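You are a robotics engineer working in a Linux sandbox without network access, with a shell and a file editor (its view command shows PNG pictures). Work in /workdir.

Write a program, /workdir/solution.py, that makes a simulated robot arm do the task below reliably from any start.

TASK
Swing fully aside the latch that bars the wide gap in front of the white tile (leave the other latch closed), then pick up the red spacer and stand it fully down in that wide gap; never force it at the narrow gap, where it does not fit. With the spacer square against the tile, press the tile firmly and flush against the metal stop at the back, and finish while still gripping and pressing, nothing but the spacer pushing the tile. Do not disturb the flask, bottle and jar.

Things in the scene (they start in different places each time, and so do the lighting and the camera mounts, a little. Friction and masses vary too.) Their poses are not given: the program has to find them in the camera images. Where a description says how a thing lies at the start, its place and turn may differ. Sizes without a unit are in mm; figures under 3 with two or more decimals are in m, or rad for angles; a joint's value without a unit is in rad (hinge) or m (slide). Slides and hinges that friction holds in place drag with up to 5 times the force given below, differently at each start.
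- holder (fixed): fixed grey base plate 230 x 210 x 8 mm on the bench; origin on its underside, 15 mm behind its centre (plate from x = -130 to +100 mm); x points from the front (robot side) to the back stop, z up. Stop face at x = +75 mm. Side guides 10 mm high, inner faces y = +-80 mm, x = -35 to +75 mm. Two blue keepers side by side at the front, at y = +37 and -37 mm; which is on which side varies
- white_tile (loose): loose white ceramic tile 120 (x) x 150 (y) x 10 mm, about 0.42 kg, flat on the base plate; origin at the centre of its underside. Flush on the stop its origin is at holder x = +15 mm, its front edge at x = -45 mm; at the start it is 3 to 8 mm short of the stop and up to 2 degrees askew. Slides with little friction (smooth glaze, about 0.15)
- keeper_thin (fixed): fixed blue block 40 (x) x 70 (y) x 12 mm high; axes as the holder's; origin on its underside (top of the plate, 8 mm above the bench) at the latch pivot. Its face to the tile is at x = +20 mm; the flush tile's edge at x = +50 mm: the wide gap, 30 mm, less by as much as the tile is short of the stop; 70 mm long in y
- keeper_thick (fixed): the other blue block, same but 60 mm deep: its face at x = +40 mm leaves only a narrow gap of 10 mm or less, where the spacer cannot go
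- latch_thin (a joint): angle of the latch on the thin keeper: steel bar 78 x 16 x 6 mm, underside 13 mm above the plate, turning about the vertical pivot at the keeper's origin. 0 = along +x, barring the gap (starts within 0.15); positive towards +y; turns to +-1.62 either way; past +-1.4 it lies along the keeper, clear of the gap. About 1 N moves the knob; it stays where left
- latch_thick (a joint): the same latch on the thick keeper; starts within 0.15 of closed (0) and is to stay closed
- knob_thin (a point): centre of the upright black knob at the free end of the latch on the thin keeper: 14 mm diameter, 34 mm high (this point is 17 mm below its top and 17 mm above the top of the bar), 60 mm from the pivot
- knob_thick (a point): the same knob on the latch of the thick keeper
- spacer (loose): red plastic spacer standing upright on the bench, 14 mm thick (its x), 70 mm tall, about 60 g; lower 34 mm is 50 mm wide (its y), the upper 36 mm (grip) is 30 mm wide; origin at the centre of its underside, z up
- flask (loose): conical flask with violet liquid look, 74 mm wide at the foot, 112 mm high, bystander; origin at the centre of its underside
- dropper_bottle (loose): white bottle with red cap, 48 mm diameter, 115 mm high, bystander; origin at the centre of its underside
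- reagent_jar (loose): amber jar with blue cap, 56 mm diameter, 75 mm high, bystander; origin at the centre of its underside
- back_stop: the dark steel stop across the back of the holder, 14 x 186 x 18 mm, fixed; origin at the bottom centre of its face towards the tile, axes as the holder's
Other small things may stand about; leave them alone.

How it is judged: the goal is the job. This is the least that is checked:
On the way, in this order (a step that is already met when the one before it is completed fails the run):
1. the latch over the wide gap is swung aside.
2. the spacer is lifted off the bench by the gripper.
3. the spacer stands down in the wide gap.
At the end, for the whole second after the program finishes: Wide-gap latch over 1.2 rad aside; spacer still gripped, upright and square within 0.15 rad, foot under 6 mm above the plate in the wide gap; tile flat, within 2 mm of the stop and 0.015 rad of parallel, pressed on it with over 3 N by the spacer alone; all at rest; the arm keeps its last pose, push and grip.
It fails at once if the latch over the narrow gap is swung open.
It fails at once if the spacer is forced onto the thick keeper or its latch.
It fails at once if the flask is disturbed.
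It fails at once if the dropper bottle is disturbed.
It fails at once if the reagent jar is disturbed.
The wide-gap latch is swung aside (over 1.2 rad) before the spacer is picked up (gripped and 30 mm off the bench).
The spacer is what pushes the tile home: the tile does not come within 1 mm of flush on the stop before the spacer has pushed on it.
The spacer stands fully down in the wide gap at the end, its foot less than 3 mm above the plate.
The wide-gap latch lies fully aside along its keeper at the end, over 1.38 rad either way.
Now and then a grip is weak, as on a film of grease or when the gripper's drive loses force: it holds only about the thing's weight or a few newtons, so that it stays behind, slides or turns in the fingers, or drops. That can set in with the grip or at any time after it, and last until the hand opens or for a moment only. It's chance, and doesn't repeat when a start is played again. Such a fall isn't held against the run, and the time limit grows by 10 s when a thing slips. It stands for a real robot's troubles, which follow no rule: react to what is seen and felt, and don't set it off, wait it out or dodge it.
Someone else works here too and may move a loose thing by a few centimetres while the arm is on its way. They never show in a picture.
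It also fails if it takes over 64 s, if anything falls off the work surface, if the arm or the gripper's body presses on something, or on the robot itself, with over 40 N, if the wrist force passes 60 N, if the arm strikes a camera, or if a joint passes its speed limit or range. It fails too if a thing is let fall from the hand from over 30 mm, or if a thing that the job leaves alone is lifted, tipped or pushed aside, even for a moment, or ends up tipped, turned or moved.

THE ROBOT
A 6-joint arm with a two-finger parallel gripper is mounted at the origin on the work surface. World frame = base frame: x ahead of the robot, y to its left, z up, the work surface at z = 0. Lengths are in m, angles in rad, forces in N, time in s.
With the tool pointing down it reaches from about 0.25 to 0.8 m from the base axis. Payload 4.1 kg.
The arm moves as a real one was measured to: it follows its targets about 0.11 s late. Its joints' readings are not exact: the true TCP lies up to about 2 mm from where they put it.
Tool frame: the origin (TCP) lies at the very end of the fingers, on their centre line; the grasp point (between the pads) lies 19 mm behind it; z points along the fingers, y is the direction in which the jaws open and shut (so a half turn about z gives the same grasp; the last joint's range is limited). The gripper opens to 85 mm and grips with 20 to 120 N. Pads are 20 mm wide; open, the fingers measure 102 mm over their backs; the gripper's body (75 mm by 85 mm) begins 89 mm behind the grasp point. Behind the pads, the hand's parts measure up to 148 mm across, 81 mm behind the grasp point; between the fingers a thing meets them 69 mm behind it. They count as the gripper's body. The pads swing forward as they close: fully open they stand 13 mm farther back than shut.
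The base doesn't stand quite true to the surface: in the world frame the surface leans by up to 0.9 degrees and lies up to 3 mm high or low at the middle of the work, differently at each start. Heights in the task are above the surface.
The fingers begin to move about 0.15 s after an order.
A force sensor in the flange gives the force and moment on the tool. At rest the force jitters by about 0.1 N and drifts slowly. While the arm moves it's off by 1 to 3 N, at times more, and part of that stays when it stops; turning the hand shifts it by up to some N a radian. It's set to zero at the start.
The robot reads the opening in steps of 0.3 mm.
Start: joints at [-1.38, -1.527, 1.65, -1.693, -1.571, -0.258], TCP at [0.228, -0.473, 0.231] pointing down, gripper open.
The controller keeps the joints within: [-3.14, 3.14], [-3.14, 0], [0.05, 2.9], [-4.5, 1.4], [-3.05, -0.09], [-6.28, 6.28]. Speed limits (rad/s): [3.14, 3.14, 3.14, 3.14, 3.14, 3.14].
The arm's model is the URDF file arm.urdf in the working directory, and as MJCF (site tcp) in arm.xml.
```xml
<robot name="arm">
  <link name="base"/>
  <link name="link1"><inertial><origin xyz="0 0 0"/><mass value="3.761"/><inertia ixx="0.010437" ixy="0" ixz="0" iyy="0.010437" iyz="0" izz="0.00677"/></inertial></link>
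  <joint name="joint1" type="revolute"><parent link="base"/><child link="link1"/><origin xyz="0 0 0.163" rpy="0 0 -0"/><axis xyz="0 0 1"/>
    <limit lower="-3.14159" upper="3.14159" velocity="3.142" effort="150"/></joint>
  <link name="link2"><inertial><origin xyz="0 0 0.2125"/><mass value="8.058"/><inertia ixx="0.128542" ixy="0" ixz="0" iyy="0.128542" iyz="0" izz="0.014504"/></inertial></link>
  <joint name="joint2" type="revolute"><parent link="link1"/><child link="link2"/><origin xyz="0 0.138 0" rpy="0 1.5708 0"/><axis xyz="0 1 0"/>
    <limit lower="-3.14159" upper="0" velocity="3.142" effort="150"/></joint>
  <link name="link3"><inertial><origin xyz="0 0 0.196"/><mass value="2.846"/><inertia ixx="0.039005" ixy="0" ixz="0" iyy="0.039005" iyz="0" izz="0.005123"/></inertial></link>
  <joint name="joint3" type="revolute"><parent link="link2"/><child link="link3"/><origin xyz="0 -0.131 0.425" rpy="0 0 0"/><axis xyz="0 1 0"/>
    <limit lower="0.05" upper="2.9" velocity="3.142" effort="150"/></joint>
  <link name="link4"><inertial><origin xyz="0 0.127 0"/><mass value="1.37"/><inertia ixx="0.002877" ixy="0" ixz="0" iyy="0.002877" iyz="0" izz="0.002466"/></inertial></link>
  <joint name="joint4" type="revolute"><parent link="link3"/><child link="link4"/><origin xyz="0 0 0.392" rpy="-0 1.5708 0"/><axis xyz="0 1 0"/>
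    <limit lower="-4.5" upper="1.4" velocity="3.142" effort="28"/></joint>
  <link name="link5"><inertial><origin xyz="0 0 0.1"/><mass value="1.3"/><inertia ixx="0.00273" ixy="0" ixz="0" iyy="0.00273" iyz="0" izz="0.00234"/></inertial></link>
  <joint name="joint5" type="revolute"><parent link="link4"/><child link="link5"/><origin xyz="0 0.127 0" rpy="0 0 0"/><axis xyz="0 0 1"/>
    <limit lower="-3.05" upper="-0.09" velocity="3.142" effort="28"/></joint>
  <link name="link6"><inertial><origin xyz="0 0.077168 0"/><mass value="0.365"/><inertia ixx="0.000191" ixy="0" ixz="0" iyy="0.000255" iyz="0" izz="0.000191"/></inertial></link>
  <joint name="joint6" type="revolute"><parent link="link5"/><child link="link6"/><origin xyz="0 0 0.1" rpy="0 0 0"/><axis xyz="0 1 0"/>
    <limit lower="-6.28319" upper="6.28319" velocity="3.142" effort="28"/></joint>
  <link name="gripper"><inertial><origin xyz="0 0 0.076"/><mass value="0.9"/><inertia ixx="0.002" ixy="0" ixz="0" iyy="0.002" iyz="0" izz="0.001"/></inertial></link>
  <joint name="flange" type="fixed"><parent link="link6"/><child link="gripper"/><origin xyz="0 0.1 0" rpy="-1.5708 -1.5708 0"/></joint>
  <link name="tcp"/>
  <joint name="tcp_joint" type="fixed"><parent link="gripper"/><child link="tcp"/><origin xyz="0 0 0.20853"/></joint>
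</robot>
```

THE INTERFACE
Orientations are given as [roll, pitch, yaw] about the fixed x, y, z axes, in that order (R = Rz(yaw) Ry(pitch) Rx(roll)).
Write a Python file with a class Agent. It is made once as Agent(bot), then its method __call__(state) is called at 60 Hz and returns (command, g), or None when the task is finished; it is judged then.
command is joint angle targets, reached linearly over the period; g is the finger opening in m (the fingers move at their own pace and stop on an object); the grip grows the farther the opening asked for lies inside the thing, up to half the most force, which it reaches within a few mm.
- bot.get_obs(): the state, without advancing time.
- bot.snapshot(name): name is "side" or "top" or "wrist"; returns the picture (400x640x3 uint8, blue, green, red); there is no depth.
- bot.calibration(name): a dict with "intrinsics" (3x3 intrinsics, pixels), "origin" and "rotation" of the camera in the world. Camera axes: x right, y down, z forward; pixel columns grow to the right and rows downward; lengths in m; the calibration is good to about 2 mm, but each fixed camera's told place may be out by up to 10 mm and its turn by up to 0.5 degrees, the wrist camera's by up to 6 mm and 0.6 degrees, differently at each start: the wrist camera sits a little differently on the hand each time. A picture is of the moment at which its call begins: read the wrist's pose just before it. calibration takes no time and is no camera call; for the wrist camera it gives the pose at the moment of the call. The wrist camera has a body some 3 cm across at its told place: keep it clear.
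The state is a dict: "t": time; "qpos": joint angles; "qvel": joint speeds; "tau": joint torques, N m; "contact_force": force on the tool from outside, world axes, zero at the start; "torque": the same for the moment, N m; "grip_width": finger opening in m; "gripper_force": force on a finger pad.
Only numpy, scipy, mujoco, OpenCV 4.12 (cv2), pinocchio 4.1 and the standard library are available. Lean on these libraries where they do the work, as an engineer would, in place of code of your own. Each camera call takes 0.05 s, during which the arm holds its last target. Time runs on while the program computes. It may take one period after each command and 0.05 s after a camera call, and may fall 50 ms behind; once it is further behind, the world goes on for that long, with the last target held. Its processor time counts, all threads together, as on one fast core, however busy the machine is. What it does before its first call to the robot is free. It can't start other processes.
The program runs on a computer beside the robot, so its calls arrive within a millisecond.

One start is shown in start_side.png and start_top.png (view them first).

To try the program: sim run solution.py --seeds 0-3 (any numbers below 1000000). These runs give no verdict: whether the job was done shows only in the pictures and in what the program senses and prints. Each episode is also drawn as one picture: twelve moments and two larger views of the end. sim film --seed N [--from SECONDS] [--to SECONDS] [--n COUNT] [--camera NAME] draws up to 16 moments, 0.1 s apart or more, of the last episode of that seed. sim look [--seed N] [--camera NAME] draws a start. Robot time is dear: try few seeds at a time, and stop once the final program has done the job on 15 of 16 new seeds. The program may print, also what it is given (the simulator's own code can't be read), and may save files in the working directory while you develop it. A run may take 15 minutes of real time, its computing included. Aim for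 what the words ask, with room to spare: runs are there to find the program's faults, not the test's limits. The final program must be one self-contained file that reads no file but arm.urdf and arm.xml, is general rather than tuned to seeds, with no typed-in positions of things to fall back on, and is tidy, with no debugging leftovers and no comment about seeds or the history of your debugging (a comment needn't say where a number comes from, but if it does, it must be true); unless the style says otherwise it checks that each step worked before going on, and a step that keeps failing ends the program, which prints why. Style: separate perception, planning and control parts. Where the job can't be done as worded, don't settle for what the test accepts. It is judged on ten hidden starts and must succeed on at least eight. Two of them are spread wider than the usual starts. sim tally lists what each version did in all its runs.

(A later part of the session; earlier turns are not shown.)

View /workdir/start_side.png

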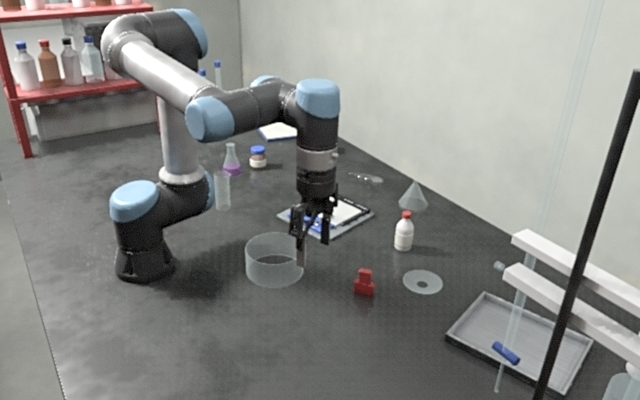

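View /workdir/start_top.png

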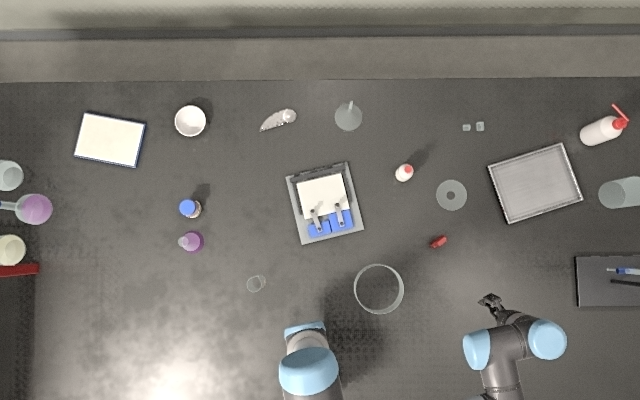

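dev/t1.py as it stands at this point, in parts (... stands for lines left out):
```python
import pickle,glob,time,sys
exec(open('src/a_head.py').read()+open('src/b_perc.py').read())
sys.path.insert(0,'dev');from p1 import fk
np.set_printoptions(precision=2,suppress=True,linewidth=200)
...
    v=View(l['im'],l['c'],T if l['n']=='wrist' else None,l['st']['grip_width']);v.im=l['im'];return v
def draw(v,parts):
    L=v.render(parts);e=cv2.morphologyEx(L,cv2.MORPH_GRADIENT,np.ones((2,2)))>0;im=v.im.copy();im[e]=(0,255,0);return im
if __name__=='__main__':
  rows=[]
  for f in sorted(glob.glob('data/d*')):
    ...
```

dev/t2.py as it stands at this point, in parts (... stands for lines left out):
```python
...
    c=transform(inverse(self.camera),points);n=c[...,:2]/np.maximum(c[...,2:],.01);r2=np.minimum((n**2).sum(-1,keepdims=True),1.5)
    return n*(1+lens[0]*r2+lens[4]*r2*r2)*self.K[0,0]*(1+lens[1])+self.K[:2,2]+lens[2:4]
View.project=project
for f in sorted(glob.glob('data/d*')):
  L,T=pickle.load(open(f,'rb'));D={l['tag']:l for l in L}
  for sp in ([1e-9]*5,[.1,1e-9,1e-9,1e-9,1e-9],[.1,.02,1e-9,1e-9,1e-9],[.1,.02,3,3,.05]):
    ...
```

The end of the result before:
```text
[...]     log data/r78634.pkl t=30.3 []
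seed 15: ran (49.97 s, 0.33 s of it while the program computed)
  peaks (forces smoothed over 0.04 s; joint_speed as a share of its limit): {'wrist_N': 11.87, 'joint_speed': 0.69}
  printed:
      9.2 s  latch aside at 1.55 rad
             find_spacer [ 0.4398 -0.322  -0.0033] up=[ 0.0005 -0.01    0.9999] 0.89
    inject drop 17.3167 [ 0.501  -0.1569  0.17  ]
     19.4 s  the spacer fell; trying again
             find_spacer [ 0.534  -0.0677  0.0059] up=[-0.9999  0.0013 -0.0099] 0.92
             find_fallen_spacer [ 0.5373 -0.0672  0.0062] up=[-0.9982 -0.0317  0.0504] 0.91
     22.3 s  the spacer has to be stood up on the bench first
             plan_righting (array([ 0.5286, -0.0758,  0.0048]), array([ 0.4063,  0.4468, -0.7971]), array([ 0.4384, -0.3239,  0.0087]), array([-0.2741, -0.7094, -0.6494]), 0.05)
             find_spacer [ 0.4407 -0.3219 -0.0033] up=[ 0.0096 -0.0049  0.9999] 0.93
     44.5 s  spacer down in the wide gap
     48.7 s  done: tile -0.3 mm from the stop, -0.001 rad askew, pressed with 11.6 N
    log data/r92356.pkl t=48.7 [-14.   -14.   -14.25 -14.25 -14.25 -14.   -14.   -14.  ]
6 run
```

```bash
cd /workdir; cat > dev/t4.py <<'E'
exec(open('dev/t1.py').read().split("if __name__")[0])
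from show import load
ims=[]
for n,idx in ((78634,[4,5]),(74014,None)):
    L,T,m=load(n)
    if idx is None: print([(i,round(l['st']['t'],1)) for i,l in enumerate(L)]);idx=[i for i,l in enumerate(L) if 43<l['st']['t']<55]
    for i in idx:
        v=V(L[i]);im=v.im.copy();e=cv2.morphologyEx(v.masks[RED].astype(np.uint8),cv2.MORPH_GRADIENT,np.ones((2,2)))>0;im[e]=(0,255,0)
        ims.append(cv2.resize(np.vstack([v.im[130:330,270:400],im[130:330,270:400]]),None,fx=2.5,fy=2.5,interpolation=cv2.INTER_CUBIC))
ims=ims[:10]
while len(ims)<10:ims.append(ims[0]*0)
cv2.imwrite('m.png',np.vstack([np.hstack(ims[:5]),np.hstack(ims[5:])]))
E
python dev/t4.py; ls pics | tail -8
```

View /workdir/m.png

```text
[(0, 0.0), (1, 3.0), (2, 4.6), (3, 9.2), (4, 11.8), (5, 12.8), (6, 14.6), (7, 15.2), (8, 15.8), (9, 21.6), (10, 22.5), (11, 23.4), (12, 36.0), (13, 37.5), (14, 39.3), (15, 39.9), (16, 40.6), (17, 43.6), (18, 44.6), (19, 47.3), (20, 49.1), (21, 49.9), (22, 50.9), (23, 51.9), (24, 53.8), (25, 54.4), (26, 55.0), (27, 55.5), (28, 57.8), (29, 62.0)]
look_1.png
look_2.png
look_3.png
look_4.png
look_5.png
look_6.png
look_7.png
part_0_9.png
```

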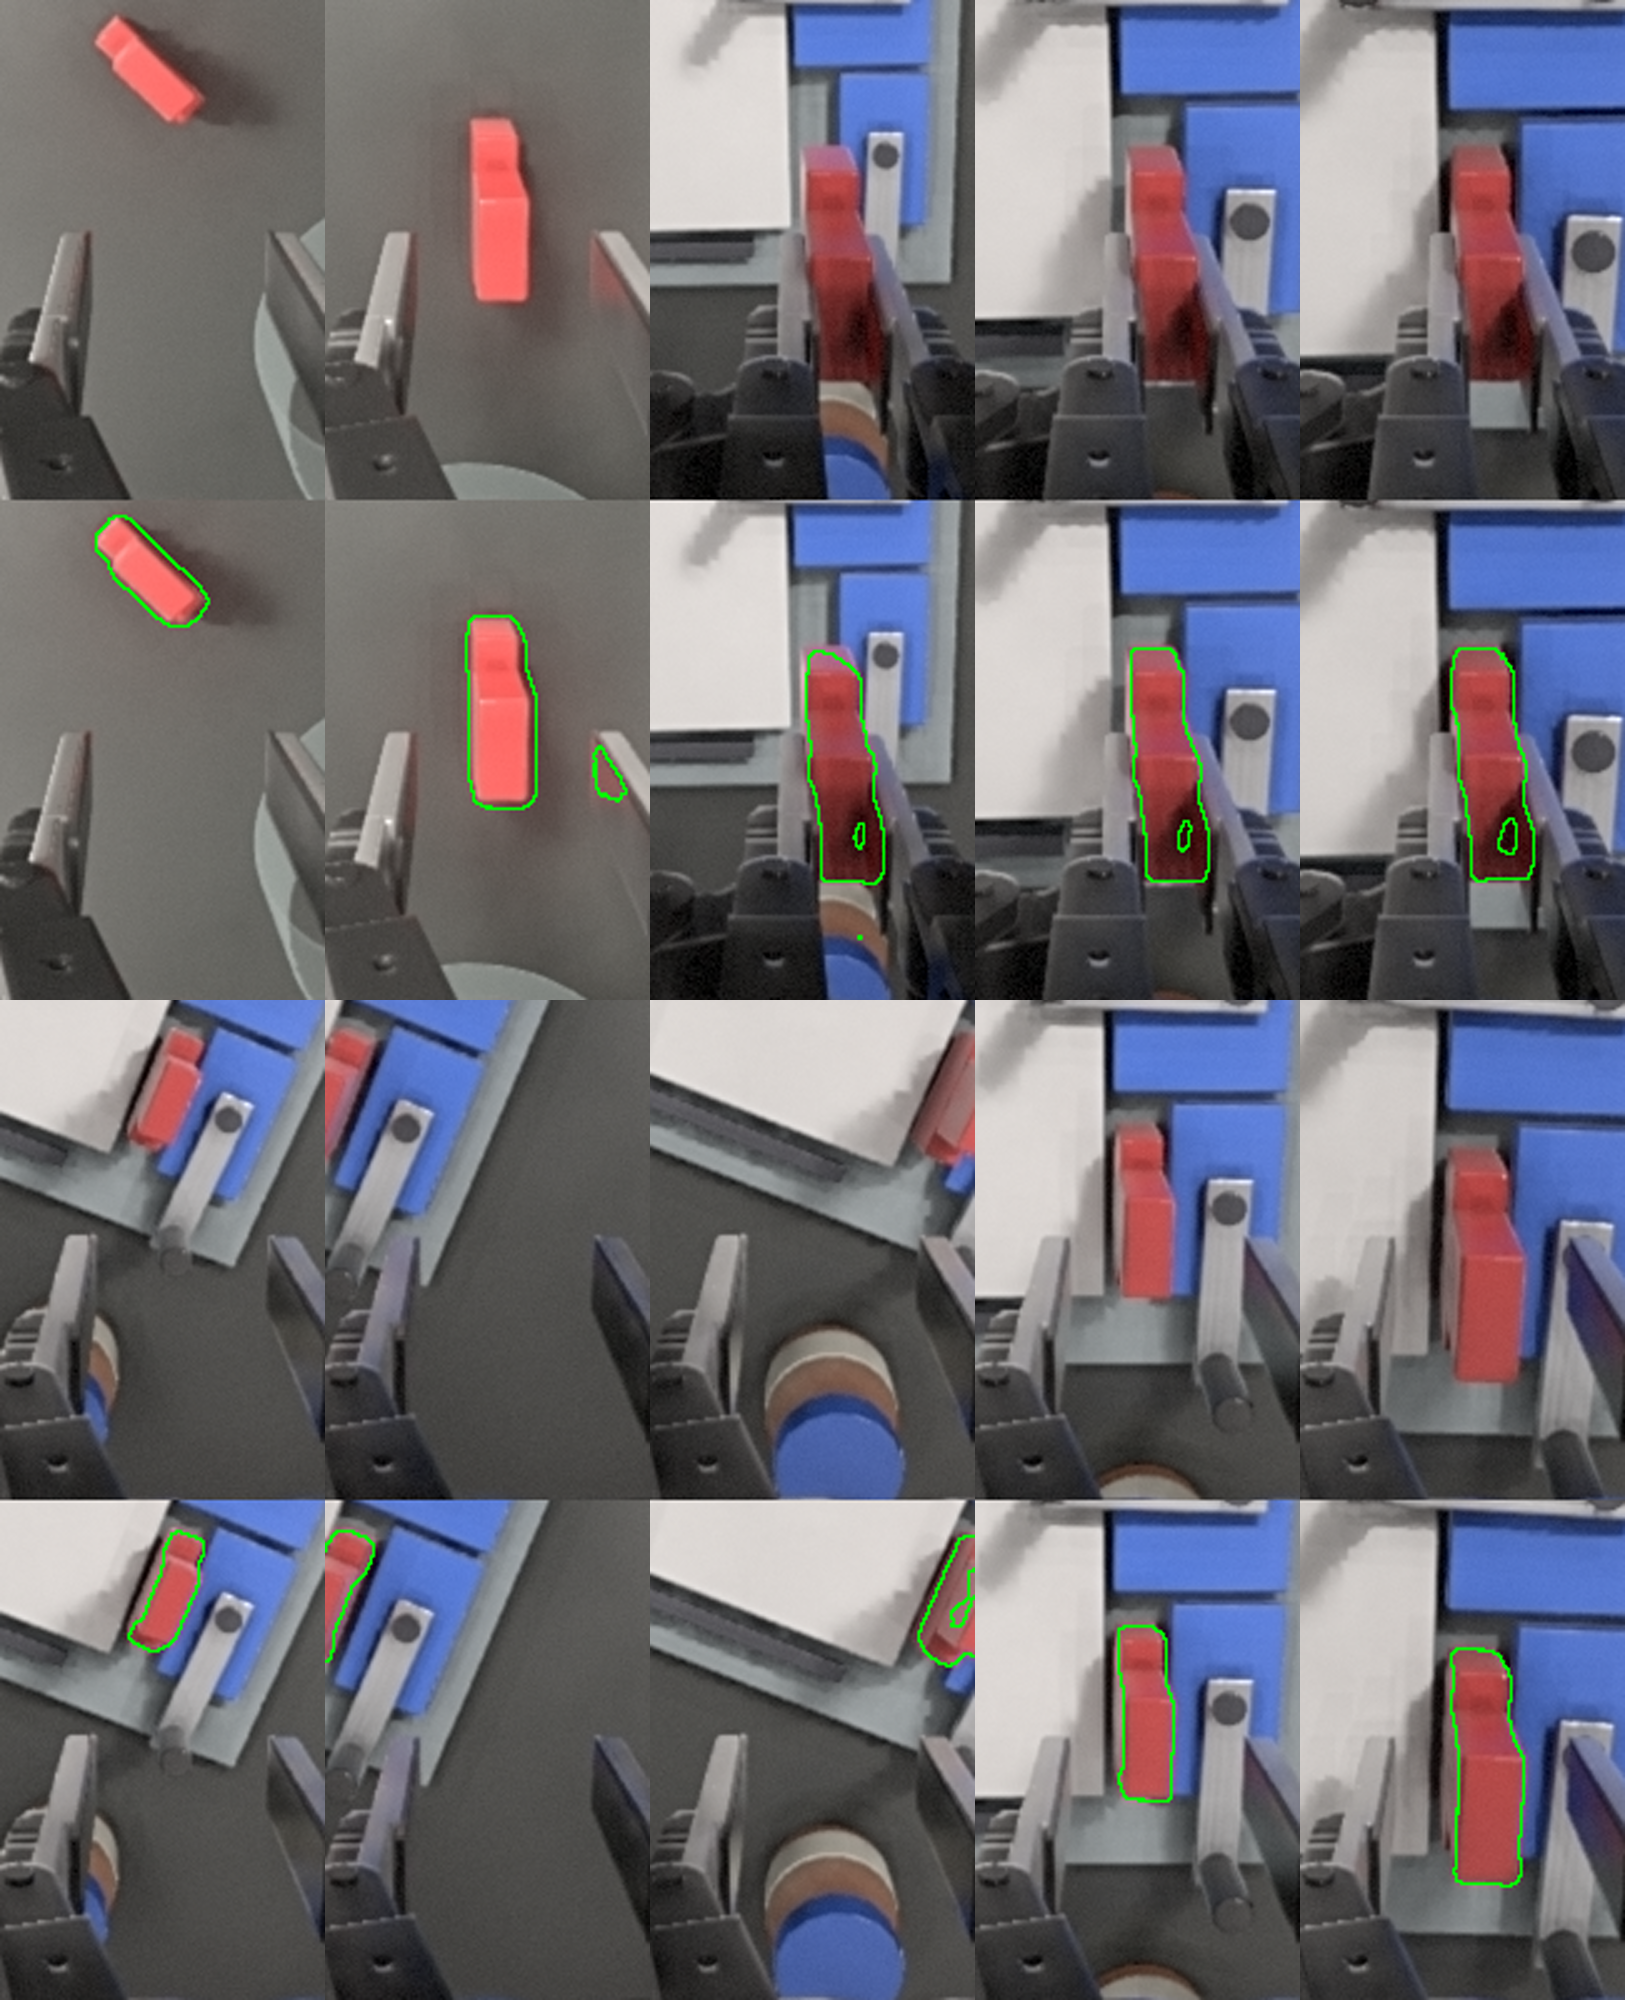

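```bash
cd /workdir; python - <<'E'
def sub(s,a,b):
    assert a in s,a
    return s.replace(a,b)
s=open('src/b_perc.py').read()
s=sub(s,"COLOUR_LEVEL = 40           # a pixel this much bluer or redder than its other channels has that colour\n","")
a=s.index("        self.masks = {");b=s.index("        self.set_mount(np.zeros(6))")
s=s[:a]+'''        # Colour bleeds over edges, so red ends where it falls to half of the strongest red close by.
        red_level = np.maximum(22, cv2.dilate(self.colour[RED], np.ones((5, 5))) / 2)
        self.red_hue = (r > 1.2 * np.maximum(b, g)) & (g - b < 0.22 * (r - b))
        self.masks = {BLUE: b - np.maximum(g, r) > 40, RED: self.red_hue & (self.colour[RED] > red_level)}
'''+s[b:]
s=sub(s,"        self.red_hue =","        red_hue =");s=sub(s,"self.red_hue &","red_hue &")
s=sub(s,"top.blobs(RED, 3, 15)","top.blobs(RED, 3, 12)")
a=s.index("def find_spacer(");b=s.index("def find_fallen_spacer")
s=s[:a]+'''def find_spacer(view, fixture, near, restings=(UPRIGHT, FLAT, ON_EDGE)):
    """Try each way the spacer can rest on each red patch around `near`. Returns pose and overlap."""
    fits = []
    for patch, resting in product(view.blobs(RED, 5, 200), restings):
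        middle = view.on_plane(patch.mean(axis=0), middle_height(resting) + PLATE_TOP)[0]
        if np.linalg.norm(middle[:2] - near[:2]) > 0.25:
            continue
        height = middle_height(resting) + fixture.support_height(middle)
        x, y, _ = transform(inverse(fixture.frame), view.on_plane(patch.mean(axis=0), height)[0])
        guesses = [fixture.frame @ spacer_pose((x, y, height), yaw, resting) for yaw in yaws_for(resting, 10)]
        guesses.sort(key=lambda T: -red_overlap(view, T))
        fits += [fit_spacer([view], T, resting_spread(T)) for T in guesses[:2]]
    return max(fits, key=lambda fit: fit[1], default=(None, 0.0))


'''+s[b:]
s=sub(s,'''    attitudes = [pose(turn=(0, a, 0))''','''    if middle[2] > SPACER_HEIGHT:
        return None, 0.0
    attitudes = [pose(turn=(0, a, 0))''')
a=s.index("    redness = view.sample(view.colour[RED], view.project(line))");b=s.index("def fit_held_spacer")
s=s[:a]+'''    red = view.sample(view.masks[RED].astype(np.float32), view.project(line)).reshape(-1, 3).mean(axis=1)
    return xs[np.argmax(gaussian_filter1d(red, 3) > 0.5)] / 1000


'''+s[b:]
s=sub(s,"def find_clutter(top, seen_fixture, fixture, spacer_place):","def find_clutter(top, fixture, spacer_place):")
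s=sub(s,'''    """Points (x, y) on the outlines of whatever else stands on the smooth bench, glassware included.
    `seen_fixture` is the holder as the top camera placed it, which shows that camera's offset."""''','''    """Points (x, y) on the outlines of whatever else stands on the smooth bench, glassware included.
    The well-measured holder serves to take out the top camera's offset."""''')
a=s.index("    x, y, _ = transform(inverse(seen_fixture.frame)")
s=s[:a]+'''    points[:, :2] += fixture.frame[:2, 3] - find_fixture(top).frame[:2, 3]
    x, y, _ = transform(inverse(fixture.frame), points).T
    off_holder = (abs(x + 0.015) > 0.14) | (abs(y) > 0.13)
    return points[off_holder & (np.linalg.norm((points - spacer_place)[:, :2], axis=1) > 0.08), :2]


'''
open('src/b_perc.py','w').write(s)
s=open('src/a_head.py').read()
s=sub(s,"UPSIDE_DOWN = pose(turn=(np.pi, 0, 0))\n","")
open('src/a_head.py','w').write(s)

s=open('src/c_plan.py').read()
a=s.index("class Surroundings");b=s.index("def fingertip_height")
s=s[:a]+'''def holder_room(fixture, tool, opening):
    """Least distance from the hand to the holder and what is on it."""
    spheres, rooms = hand_spheres(opening), []
    for T, corners in fixture.solids():
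        centres = transform(inverse(T) @ tool, spheres[:, :3])
        outside = centres - np.clip(centres, corners.min(axis=0), corners.max(axis=0))
        rooms.append(np.linalg.norm(outside, axis=1) - spheres[:, 3])
    return np.min(rooms)


def clutter_room(clutter, tool, opening):
    """Least distance from the hand to the clutter (a KDTree), all of which is taken to be tall."""
    spheres = hand_spheres(opening)
    centres = transform(tool, spheres[:, :3])
    beside, above = clutter.query(centres[:, :2])[0], np.maximum(centres[:, 2] - CLUTTER_HEIGHT, 0)
    return (np.hypot(beside, above) - spheres[:, 3]).min()


'''+s[b:]
s=s.replace("surroundings.clutter_room(","clutter_room(clutter, ").replace("surroundings.holder_room(","holder_room(fixture, ").replace("fixture, surroundings, spot","fixture, clutter, spot")
s=sub(s,'''def viewing_pose(''','''def fork_angle(fixture, tool):
    """The latch angle at which the tool stands, seen from the pivot."""
    x, y, _ = transform(inverse(fixture.keeper(0)), tool[:3, 3])
    return np.arctan2(y, x)


def viewing_pose(''')
open('src/c_plan.py','w').write(s)
s=open('src/b_perc.py').read()
s=sub(s,"    return points[off_holder & (np.linalg.norm((points - spacer_place)[:, :2], axis=1) > 0.08), :2]","    return KDTree(points[off_holder & (np.linalg.norm((points - spacer_place)[:, :2], axis=1) > 0.08), :2])")
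s=sub(s,'"""Points (x, y) on the outlines of whatever','"""KDTree of points on the outlines of whatever')
open('src/b_perc.py','w').write(s)
s=open('src/d_ctrl.py').read()
s=sub(s,"def travel(self, T):","def travel(self, T, speed=0.5):")
a=s.index("def travel(");b=s.index("    def set_jaws")
t=s[a:b].replace("TRAVEL_HEIGHT))","TRAVEL_HEIGHT), speed)").replace("self.move(T)","self.move(T, speed)")
s=s[:a]+t+s[b:]
open('src/d_ctrl.py','w').write(s)
E
cat > src/e_task.py <<'E'
# -------------------------------------------------------------------------------------------------- task

PRESS_FORCE, SEAT_FORCE = 12.0, 3.0
WIPE = 0.004            # sideways stroke that frees a tile wedged on one corner
CARRY_SPEED = 0.3
GOOD_OVERLAP = 0.72


class Retry(Exception):
    """The spacer is not where or how it should be. It is out of the hand, somewhere near `place`."""

    def __init__(self, reason, place):
        super().__init__(reason)
        self.place = place


class Agent:
    """The task as one generator of commands, which is advanced once per period."""

    def __init__(self, bot):
        self.kinematics = Kinematics()
        self.bot = bot
        self.arm = Arm(self.kinematics, bot.get_obs())
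        self.start_pose = self.arm.target
        self.mount = np.zeros(6)                # the wrist camera's mounting error
        self.overview = self.fixture = None     # the top camera's first view; the holder
        self.first_stood = None                 # the spacer's pose when first found: a free spot on the bench
        self.held = self.mark = None            # the spacer's pose in the tool, and its grip mark
        self.slipped = False
        self.script = self.run()

    def __call__(self, state):
        self.arm.sense(state)
        try:
            return next(self.script, None)
        except Failure as reason:
            self.report(f"giving up: {reason}")
            return None

    def report(self, message):
        print(f"{self.arm.state['t']:5.1f} s  {message}")

    def look(self, camera="wrist"):
        state, calibration = self.bot.get_obs(), self.bot.calibration(camera)
        image = self.bot.snapshot(camera)
        if camera != "wrist":
            return View(image, calibration)
        view = View(image, calibration, self.kinematics.forward(state["qpos"]), state["grip_width"])
        view.set_mount(self.mount)
        return view

    def run(self):
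        self.overview = self.look("top")
        yield from self.survey()
        yield from self.open_latch()
        place = next(iter(spacer_sightings(self.overview)), None)
        for _ in range(7):
            try:
                spacer = yield from self.locate_spacer(place)
                grasp = upright_grasp(spacer, self.arm.target)
                if lean(spacer) > 0.15 or holder_room(self.fixture, grasp, PICK_OPENING) < 0.002:
                    place = yield from self.stand_up(spacer)
                    continue
                yield from self.pick(spacer)
                yield from self.lift()
                yield from self.carry()
                yield from self.insert()
                yield from self.press()
                return
            except Retry as retry:
                self.report(f"{retry}; trying again")
                place = retry.place
        raise Failure("the spacer could not be placed in several tries")

    # The holder and its latch

    def survey(self):
        """Measure the holder, and the wrist camera's mounting, from two views a quarter turn apart."""
        rough = find_fixture(self.overview)
        if rough is None:
            raise Failure("the top camera does not show the holder")
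        self.arm.opening = FORK_OPENING
        for _ in range(2):
            yield from self.arm.travel(at_height(survey_pose(rough), TRAVEL_HEIGHT))
            first = self.look()
            rough = find_fixture(first) or rough
            yield from self.arm.travel(raised(fork_pose(rough, 0.0), 0.055))
            self.fixture, self.mount, agreement = fit_fixture([first, self.look()], rough, calibrate=True)
            if agreement > 0.7:
                return
        raise Failure("the holder's model does not fit the wrist camera's pictures")

    def measure_fixture(self, view, in_front=()):
        self.fixture, _, agreement = fit_fixture([view], self.fixture, in_front=in_front)
        if agreement < 0.5:
            raise Failure("the holder is not seen where it should be")

    def open_latch(self):
        """Straddle the knob and lead it outwards, away from the other latch."""
        arm = self.arm
        arm.opening = FORK_OPENING
        for _ in range(3):
            fixture = self.fixture
            start, end = fixture.latches[0], fixture.side * (LATCH_ASIDE + FORK_PLAY)
            yield from arm.travel(raised(fork_pose(fixture, start), 0.03))
            if (yield from arm.approach(fork_pose(fixture, start), 0.06)):
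                yield from arm.follow(lambda u: fork_pose(fixture, start + u * (end - start)), 0.12, force_limit=15.0)
                yield from arm.move(fork_pose(fixture, fork_angle(fixture, arm.target) - fixture.side * FORK_PLAY))
            yield from arm.move(raised(arm.target, 0.04))
            if (yield from self.latch_is_aside()):
                self.report(f"latch aside at {self.fixture.latches[0]:.2f} rad")
                return
        raise Failure("the latch does not swing fully aside")

    def latch_is_aside(self):
        yield from self.arm.travel(survey_pose(self.fixture))
        view = self.look()
        self.fixture.latches[0] = rough_latch_angle(view, self.fixture, 0)
        self.measure_fixture(view)
        return self.fixture.side * self.fixture.latches[0] > 1.45

    # Finding the spacer

    def locate_spacer(self, place):
        """Look around `place`; failing that, move the arm out of the top camera's way and try what that shows."""
        self.arm.opening = PICK_OPENING
        spacer = None if place is None else (yield from self.examine(place))
        for parking in (at_height(survey_pose(self.fixture), TRAVEL_HEIGHT), self.start_pose):
            if spacer is None:
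                yield from self.arm.travel(parking)
                for sighting in spacer_sightings(self.look("top"))[:1 if parking is not self.start_pose else 3]:
                    if spacer is None:
                        spacer = yield from self.examine(sighting)
        if spacer is None:
            raise Failure("the spacer cannot be found")
        if self.first_stood is None:
            self.first_stood = spacer
        return spacer

    def examine(self, place):
        """The spacer's pose, if it is near `place`. Unless it plainly stands, two more views settle how it lies."""
        yield from self.arm.travel(viewing_pose(place, TRAVEL_HEIGHT))
        spacer, overlap = find_spacer(self.look(), self.fixture, place)
        if spacer is None or (overlap > 0.8 and lean(spacer) < 0.15):
            return spacer
        middle, views = transform(spacer, SPACER_MIDDLE), []
        for sideways in (-0.06, 0.06):
            yield from self.arm.move(viewing_pose(middle, TRAVEL_HEIGHT - 0.025, sideways))
            yield from self.arm.settle()
            views.append(self.look())
        spacer, overlap = find_fallen_spacer(views, middle)
        if overlap < GOOD_OVERLAP:
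            return None
        if lean(spacer) < 0.15:
            return pose(spacer[:3, 3]) @ pose(turn=np.cross(spacer[:3, 2], (0, 0, 1))) @ pose(-spacer[:3, 3]) @ spacer
        return spacer

    def confirm(self, spacer, tolerance):
        """Fresh pose of the standing spacer. Starts over if it has been moved by more than the tolerance."""
        view = self.look()
        fits = [fit_spacer([view], spacer, resting_spread(spacer))]
        if fits[0][1] < 0.85:
            fits.append(find_spacer(view, self.fixture, spacer[:3, 3], [UPRIGHT]))
        seen, overlap = max(fits, key=lambda fit: fit[1])
        if overlap < GOOD_OVERLAP or np.linalg.norm(seen[:2, 3] - spacer[:2, 3]) > tolerance:
            yield from self.start_over("the spacer has moved")
        return seen

    # Handling the spacer

    def start_over(self, reason, opening=PICK_OPENING):
        """Open the hand, withdraw upwards and go back to looking for the spacer."""
        place = self.arm.tool[:3, 3] if self.arm.lost_at is None else self.arm.lost_at
        yield from self.arm.release(opening)
        yield from self.arm.move(raised(self.arm.target, 0.05))
        raise Retry(reason, place)

    def stand_up(self, spacer):
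        """Move a fallen or hemmed-in spacer to the free spot, upright if it can be. Returns where it is then."""
        arm, spot = self.arm, self.first_stood[:3, 3]
        self.report("the spacer has to be stood up on the bench first")
        pick, place, width = plan_righting(spacer, self.fixture, find_clutter(self.overview, self.fixture, spot),
                                           spot, lambda T: self.kinematics.solve(T, arm.q) is not None)
        arm.opening = opening = width + JAW_ROOM
        top = transform(spacer, SPACER_CORNERS)[:, 2].max()
        yield from arm.travel(raised(pick, top + 0.015 - fingertip_height(pick, opening)))
        if (yield from arm.touch_down(pick, above=0.004, below=0.0)):
            yield from arm.move(raised(arm.target, 0.001 + finger_setback(opening) - finger_setback(width)))
        yield from arm.settle()
        place = place @ inverse(pick) @ arm.target
        if not (yield from arm.grip(width)):
            yield from self.start_over("no firm grip on the fallen spacer", opening)
        yield from arm.move(raised(arm.target, 0.012), 0.08)
        yield from arm.settle()
        if not arm.grips_firmly:
            yield from self.start_over("the grip on the fallen spacer gave way", opening)
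        yield from arm.travel(at_height(place, TRAVEL_HEIGHT), CARRY_SPEED)
        if arm.lost_at is not None:
            yield from self.start_over("the spacer fell", opening)
        yield from arm.move(raised(place, 0.015))
        yield from arm.touch_down(place, above=0.007, below=0.009)
        yield from arm.release(opening)
        yield from arm.move(raised(arm.target, 0.07))
        return spot

    def pick(self, spacer):
        """Close the jaws on the standing spacer, looking at it twice more on the way down."""
        arm = self.arm
        yield from arm.travel(raised(upright_grasp(spacer, survey_pose(self.fixture)), 0.05))
        spacer = yield from self.confirm(spacer, tolerance=0.04)
        grasp = upright_grasp(spacer, arm.target)
        yield from arm.move(raised(grasp, 0.044))
        if not (yield from arm.approach(grasp, 0.06)):
            yield from self.start_over("the fingers met something")
        spacer = yield from self.confirm(spacer, tolerance=0.003)
        if not (yield from arm.grip(SPACER_THICKNESS)):
            yield from self.start_over("the grip is not firm")
        view = self.look()
        spacer = fit_spacer([view], spacer, [0.002, 0.001, 0.001, 0.002, 0.002, 0.002])[0]
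        self.held, self.mark, self.slipped = inverse(view.tool) @ spacer, grip_mark(view), False

    def check_grip(self):
        """Look at and feel the grip, note any slip, and return the view. Starts over if the spacer fell."""
        if self.arm.lost_at is not None:
            yield from self.start_over("the spacer fell")
        view = self.look()
        mark = grip_mark(view)
        if abs(mark - self.mark) > 0.0015:
            self.held, self.mark, self.slipped = fit_held_spacer(view, self.held, mark - self.mark), mark, True
        return view

    @property
    def grip_is_sound(self):
        return self.arm.grips_firmly and not self.slipped

    def lift(self):
        """Lift the spacer a little; if the grip gives way, put it back to grip it anew."""
        arm = self.arm
        stood = arm.target @ self.held
        yield from arm.move(raised(arm.target, 0.015), 0.06)
        yield from arm.settle()
        yield from self.check_grip()
        if not self.grip_is_sound:
            yield from arm.touch_down(stood @ inverse(self.held), above=0.002, below=0.002)
            yield from self.start_over("the grip gave way on lifting")

    def carry(self):
        """Bring the spacer to just above the wide gap, and measure that gap from there."""
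        arm = self.arm
        if np.linalg.norm(gap_pose(self.fixture, self.held, arm.target)[:2, 3] - arm.target[:2, 3]) > 0.012:
            goal = gap_pose(self.fixture, self.held, survey_pose(self.fixture))
            for waypoint in (arm.target, goal):
                yield from arm.move(at_height(waypoint, TRAVEL_HEIGHT), CARRY_SPEED)
                if arm.lost_at is not None:
                    yield from self.start_over("the spacer fell")
            yield from arm.settle()
            yield from self.check_grip()
        yield from arm.move(raised(gap_pose(self.fixture, self.held, arm.target), 0.026), CARRY_SPEED)
        yield from arm.settle()
        view = yield from self.check_grip()
        self.measure_fixture(view, spacer_parts(view.tool @ self.held))

    def reopen_latch(self):
        """Put the spacer back on the bench and swing aside a latch that has been knocked."""
        arm = self.arm
        place = nearest_turn([self.first_stood @ turn @ inverse(self.held) for turn in (UPRIGHT, HALF_TURN)], arm.target)
        yield from arm.travel(raised(place, 0.015), CARRY_SPEED)
        yield from arm.touch_down(place)
        yield from arm.release(PICK_OPENING)
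        if not (yield from self.latch_is_aside()):
            yield from self.open_latch()
        raise Retry("the latch was no longer aside", place[:3, 3])

    def insert(self):
        """Lower the spacer into the wide gap until it stands on the plate."""
        arm = self.arm
        if self.fixture.side * self.fixture.latches[0] < 1.39:
            yield from self.reopen_latch()
        goal = gap_pose(self.fixture, self.held, arm.target)
        yield from arm.move(raised(goal, 0.019))
        seated = yield from arm.touch_down(goal)
        yield from arm.settle()
        yield from self.check_grip()
        if not self.grip_is_sound:
            yield from self.start_over("the grip gave way on the way to the gap")
        if not seated:
            yield from self.start_over("the spacer did not come down on the plate")
        self.report("spacer down in the wide gap")

    def press(self):
        """Push the tile home and keep pressing. Pushed off-centre, it can wedge on its nearer back corner;
        a wipe towards the middle turns the friction round and lets it square up."""
        arm = self.arm
        forward, left, up = self.fixture.frame[:3, :3].T
        yield from arm.move(raised(arm.target, 0.0006))
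        yield from arm.settle()
        yield from arm.tare()
        yield from arm.creep(forward, 0.018, 0.008, 5.0)
        for _ in range(2):
            yield from arm.regulate(forward[None], PRESS_FORCE, 1.0, drift=-self.fixture.side * WIPE * left)
            yield from arm.regulate(np.array([forward, -up]), np.array([PRESS_FORCE, SEAT_FORCE]), 1.0)
            yield from arm.wait(0.2)
            view = yield from self.check_grip()
            self.measure_fixture(view, spacer_parts(view.tool @ self.held))
            push = -(yield from arm.wait(0.1)) @ forward
            short, skew = TILE_HOME_X - self.fixture.tile[0], self.fixture.tile[2]
            if not self.grip_is_sound:
                break
            if short < 0.001 and abs(skew) < 0.008 and push > PRESS_FORCE / 2:
                self.report(f"done: tile {1000 * short:.1f} mm from the stop and {skew:.3f} rad askew, "
                            f"pressed with {push:.1f} N")
                return
        reason = "the tile is not flush" if self.grip_is_sound else "the grip gave way while pressing"
        yield from arm.move(pose(-0.003 * forward) @ arm.target)
        yield from arm.settle()
        yield from self.start_over(reason)
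E
python - <<'E'
def sub(s,a,b):
    assert a in s,a
    return s.replace(a,b)
s=open('/workdir/src/d_ctrl.py').read()
s=sub(s,'''T, margin=0.005):
        """Lower to T and feel for the surface within the margin around it; returns whether it was felt there."""''','''T, above=0.005, below=0.007):
        """Lower towards T, feeling for a surface in the given band around it; returns whether one was felt there."""''')
s=sub(s,"raised(T, margin)","raised(T, above)");s=sub(s,"2 * margin + 0.002","above + below")
s=sub(s,"        self.held_width = None\n        yield from self.set_jaws(opening)","        self.held_width = self.lost_at = None\n        yield from self.set_jaws(opening)")
s=sub(s,"self.held_width, self.lost_at = width, None","self.held_width = width")
open('/workdir/src/d_ctrl.py','w').write(s)
s=open('/workdir/src/e_task.py').read()
a=s.index("        spacer = None if place is None");b=s.index("        if spacer is None:\n            raise")
s=s[:a]+'''        spacer = None if place is None else (yield from self.examine(place))
        for parking, tries in ((at_height(survey_pose(self.fixture), TRAVEL_HEIGHT), 1), (self.start_pose, 3)):
            if spacer is None:
                yield from self.arm.travel(parking)
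                sightings = spacer_sightings(self.look("top"))[:tries]
                while spacer is None and sightings:
                    spacer = yield from self.examine(sightings.pop(0))
'''+s[b:]
a=s.index("        if lean(spacer) < 0.15:\n            return pose(");b=s.index("    def confirm")
s=s[:a]+"        return planar(*spacer[:3, 3], yaw_of(spacer)) if lean(spacer) < 0.15 else spacer\n\n"+s[b:]
open('/workdir/src/e_task.py','w').write(s)
E
sed -i 's/s.free_spot/s.first_stood[:3,3]/' dev/drop.py; sh mk.sh
cat > dev/t5.py <<'E'
import pickle,glob,time,sys
exec(open('solution.py').read())
from scipy.spatial.transform import Rotation
np.set_printoptions(precision=2,suppress=True,linewidth=200)
K=Kinematics()
def V(l,m=np.zeros(6)):
    v=View(l['im'],l['c'],K.forward(l['st']['qpos']) if l['n']=='wrist' else None,l['st']['grip_width']);v.im=l['im'];v.set_mount(m);return v
for f in sorted(glob.glob('data/r*')):
    L,T,m=pickle.load(open(f,'rb'));top=V(L[0]);S=spacer_sightings(top)
    vs=[V(l) for l in L[1:3]];F,_,a=fit_fixture(vs,find_fixture(vs[0]),True)
    v=V(L[4],m);r=[find_spacer(v,F,S[0],[R]) for R in (UPRIGHT,FLAT,ON_EDGE)];sp=r[0][0]
    o=[fit_spacer([V(L[i],m)],sp,resting_spread(sp))[1] for i in (5,6)]
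    print(f[5:],len(S),'%.2f'%a,np.array([x[1] for x in r]),np.array(o),np.array([grip_mark(V(l,m))*1e3 for l in L if l['n']=='wrist' and .009<l['st']['grip_width']<.015]))
E
python dev/t5.py
for s in $(seq 100 139); do sim look --seed $s --camera top; done | awk '{print $2}' > looks.txt
cat > dev/t6.py <<'E'
exec(open('dev/t5.py').read().split("for f in sorted")[0])
c=pickle.load(open(sorted(glob.glob('data/r*'))[0],'rb'))[0][0]['c'];ims=[]
for f in open('looks.txt').read().split():
    im=cv2.imread(f);v=View(im,c);F=find_fixture(v);S=spacer_sightings(v)
    print(F and (F.frame[:2,3],round(yaw_of(F.frame),2),F.side),[s[:2] for s in S],'%.2f'%np.linalg.norm(S[0]-S[1]))
    cv2.circle(im,tuple(v.project(S[0]).astype(int)),14,(0,255,0));cv2.circle(im,tuple(v.project(F.keeper(0)[:3,3]).astype(int)),4,(0,255,255),-1);ims.append(im[100:310,170:490])
cv2.imwrite('m.png',np.vstack([np.hstack(ims[i:i+5]) for i in range(0,40,5)]))
E
python dev/t6.py
```

View /workdir/m.png

```text
r16448.pkl 2 0.93 [0.96 0.35 0.67] [0.96 0.93] [-15.25 -15.25 -14.   -13.25 -13.25 -13.25 -13.   -13.5  -13.   -13.5 ]
r22153.pkl 2 0.89 [0.93 0.42 0.64] [0.94 0.93] [-15.25 -15.25 -15.25 -15.25 -14.75 -13.75 -13.75 -14.25]
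r26405.pkl 2 0.95 [0.91 0.34 0.66] [0.96 0.96] [-14.75 -14.75 -14.75 -14.25 -14.25 -14.5 ]
r30289.pkl 2 0.93 [0.95 0.4  0.64] [0.96 0.94] [-15.25 -15.25 -14.75 -14.75 -14.75 -14.75]
r38135.pkl 2 0.95 [0.95 0.35 0.65] [0.96 0.97] [-13.5  -14.   -13.5  -13.5  -13.5  -13.   -13.   -13.25]
r54422.pkl 2 0.91 [0.95 0.32 0.67] [0.95 0.94] [-14.75 -14.5  -14.25 -13.75 -14.   -14.25]
r60639.pkl 2 0.92 [0.94 0.45 0.62] [0.96 0.9 ] [-15.75 -15.75 -15.   -15.   -15.   -14.75]
r70934.pkl 2 0.91 [0.93 0.34 0.66] [0.96 0.92] [-15.   -15.   -15.   -14.75 -14.75 -14.75]
r71491.pkl 2 0.97 [0.94 0.34 0.68] [0.97 0.97] [-15.25 -15.   -15.   -15.   -14.75 -14.25 -14.25 -14.75]
r71739.pkl 2 0.96 [0.93 0.4  0.64] [0.95 0.95] [-15.   -15.   -15.5  -15.5  -15.25 -14.75 -14.75 -15.  ]
r74014.pkl 2 0.94 [0.88 0.34 0.66] [0.94 0.91] [-15.5  -15.5  -15.5  -15.25 -15.   -14.5  -14.25 -14.25 -14.25 -14.25 -14.25 -14.25]
r78634.pkl 2 0.89 [0.95 0.35 0.66] [0.9  0.98] []
r79733.pkl 2 0.90 [0.95 0.33 0.67] [0.96 0.95] [-14.25 -14.5  -13.5  -13.25 -13.25 -13.5 ]
r87560.pkl 2 0.92 [0.93 0.34 0.68] [0.95 0.95] [-16.   -16.   -15.5  -14.75 -15.5  -15.75]
r92356.pkl 2 0.92 [0.96 0.36 0.67] [0.96 0.96] [-14.25 -14.25 -14.75 -14.75 -14.75 -14.25 -14.25 -14.25]
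r95670.pkl 2 0.94 [0.93 0.36 0.63] [0.91 0.93] [-14.25 -14.25 -14.5  -14.25 -14.25 -14.25]
(array([0.54, 0.16]), np.float64(-0.33), 1) [array([ 0.42, -0.2 ]), array([ 0.73, -0.3 ])] 0.33
(array([0.68, 0.02]), np.float64(0.01), -1) [array([ 0.48, -0.3 ]), array([ 0.74, -0.32])] 0.26
(array([0.52, 0.06]), np.float64(-0.14), -1) [array([ 0.37, -0.38]), array([ 0.69, -0.29])] 0.33
(array([0.67, 0.06]), np.float64(0.31), 1) [array([ 0.46, -0.13]), array([ 0.75, -0.35])] 0.37
(array([0.64, 0.08]), np.float64(-0.3), 1) [array([ 0.44, -0.3 ]), array([ 0.71, -0.33])] 0.28
(array([0.65, 0.03]), np.float64(0.01), -1) [array([ 0.49, -0.38]), array([ 0.68, -0.3 ])] 0.20
(array([ 0.63, -0.02]), np.float64(0.01), 1) [array([ 0.49, -0.26]), array([ 0.64, -0.26])] 0.16
(array([0.61, 0.01]), np.float64(0.17), -1) [array([ 0.43, -0.33]), array([ 0.74, -0.28])] 0.32
(array([0.56, 0.18]), np.float64(-0.15), -1) [array([ 0.33, -0.35]), array([ 0.71, -0.32])] 0.38
(array([0.65, 0.1 ]), np.float64(-0.14), 1) [array([ 0.52, -0.36]), array([ 0.7 , -0.34])] 0.18
(array([0.57, 0.07]), np.float64(0.01), 1) [array([ 0.39, -0.19]), array([ 0.72, -0.31])] 0.35
(array([0.62, 0.09]), np.float64(0.15), 1) [array([ 0.56, -0.29]), array([ 0.74, -0.3 ])] 0.18
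(array([0.65, 0.14]), np.float64(-0.39), 1) [array([ 0.5 , -0.13]), array([ 0.71, -0.31])] 0.27
(array([0.59, 0.01]), np.float64(0.1), -1) [array([ 0.42, -0.37]), array([ 0.66, -0.33])] 0.24
(array([ 0.66, -0.02]), np.float64(0.16), 1) [array([ 0.48, -0.28]), array([ 0.72, -0.33])] 0.24
(array([0.61, 0.13]), np.float64(0.28), -1) [array([ 0.47, -0.25]), array([ 0.74, -0.34])] 0.29
(array([0.6 , 0.14]), np.float64(0.39), -1) [array([ 0.51, -0.28]), array([ 0.69, -0.32])] 0.18
(array([0.63, 0.06]), np.float64(-0.09), -1) [array([ 0.43, -0.22]), array([ 0.72, -0.35])] 0.32
(array([0.59, 0.18]), np.float64(-0.2), -1) [array([ 0.46, -0.25]), array([ 0.75, -0.31])] 0.30
(array([0.66, 0.01]), np.float64(-0.27), 1) [array([ 0.47, -0.42]), array([ 0.69, -0.31])] 0.24
(array([0.56, 0.02]), np.float64(0.15), 1) [array([ 0.37, -0.41]), array([ 0.7 , -0.32])] 0.34
(array([ 0.57, -0.02]), np.float64(0.09), -1) [array([ 0.43, -0.2 ]), array([ 0.68, -0.29])] 0.26
(array([0.6 , 0.06]), np.float64(-0.19), 1) [array([ 0.43, -0.28]), array([ 0.78, -0.31])] 0.35
(array([ 0.64, -0.  ]), np.float64(-0.25), -1) [array([ 0.46, -0.25]), array([ 0.67, -0.3 ])] 0.22
(array([ 0.65, -0.  ]), np.float64(0.22), 1) [array([ 0.54, -0.27]), array([ 0.66, -0.34])] 0.14
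(array([0.67, 0.06]), np.float64(-0.22), -1) [array([ 0.45, -0.29]), array([ 0.7 , -0.29])] 0.24
(array([0.63, 0.15]), np.float64(0.43), 1) [array([ 0.6 , -0.33]), array([ 0.69, -0.32])] 0.10
(array([ 0.59, -0.03]), np.float64(0.35), 1) [array([ 0.55, -0.29]), array([ 0.66, -0.29])] 0.11
(array([0.66, 0.1 ]), np.float64(-0.06), 1) [array([ 0.49, -0.39]), array([ 0.73, -0.25])] 0.28
(array([0.61, 0.02]), np.float64(0.35), -1) [array([ 0.37, -0.26]), array([ 0.71, -0.34])] 0.35
(array([ 0.58, -0.05]), np.float64(-0.07), 1) [array([ 0.42, -0.3 ]), array([ 0.64, -0.29])] 0.22
(array([0.66, 0.02]), np.float64(-0.27), 1) [array([ 0.51, -0.22]), array([ 0.71, -0.33])] 0.23
(array([0.56, 0.11]), np.float64(0.35), 1) [array([ 0.44, -0.26]), array([ 0.68, -0.31])] 0.26
(array([ 0.56, -0.03]), np.float64(0.08), -1) [array([ 0.38, -0.41]), array([ 0.71, -0.38])] 0.34
(array([ 0.55, -0.01]), np.float64(0.25), 1) [array([ 0.4 , -0.45]), array([ 0.71, -0.3 ])] 0.34
(array([0.62, 0.04]), np.float64(0.41), 1) [array([ 0.52, -0.28]), array([ 0.73, -0.29])] 0.22
(array([ 0.62, -0.08]), np.float64(-0.05), -1) [array([ 0.55, -0.34]), array([ 0.72, -0.3 ])] 0.17
(array([0.64, 0.1 ]), np.float64(0.12), 1) [array([ 0.42, -0.25]), array([ 0.7 , -0.33])] 0.29
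(array([0.64, 0.04]), np.float64(0.33), -1) [array([ 0.49, -0.18]), array([ 0.73, -0.27])] 0.25
(array([0.62, 0.09]), np.float64(-0.35), -1) [array([ 0.47, -0.3 ]), array([ 0.69, -0.26])] 0.23
```

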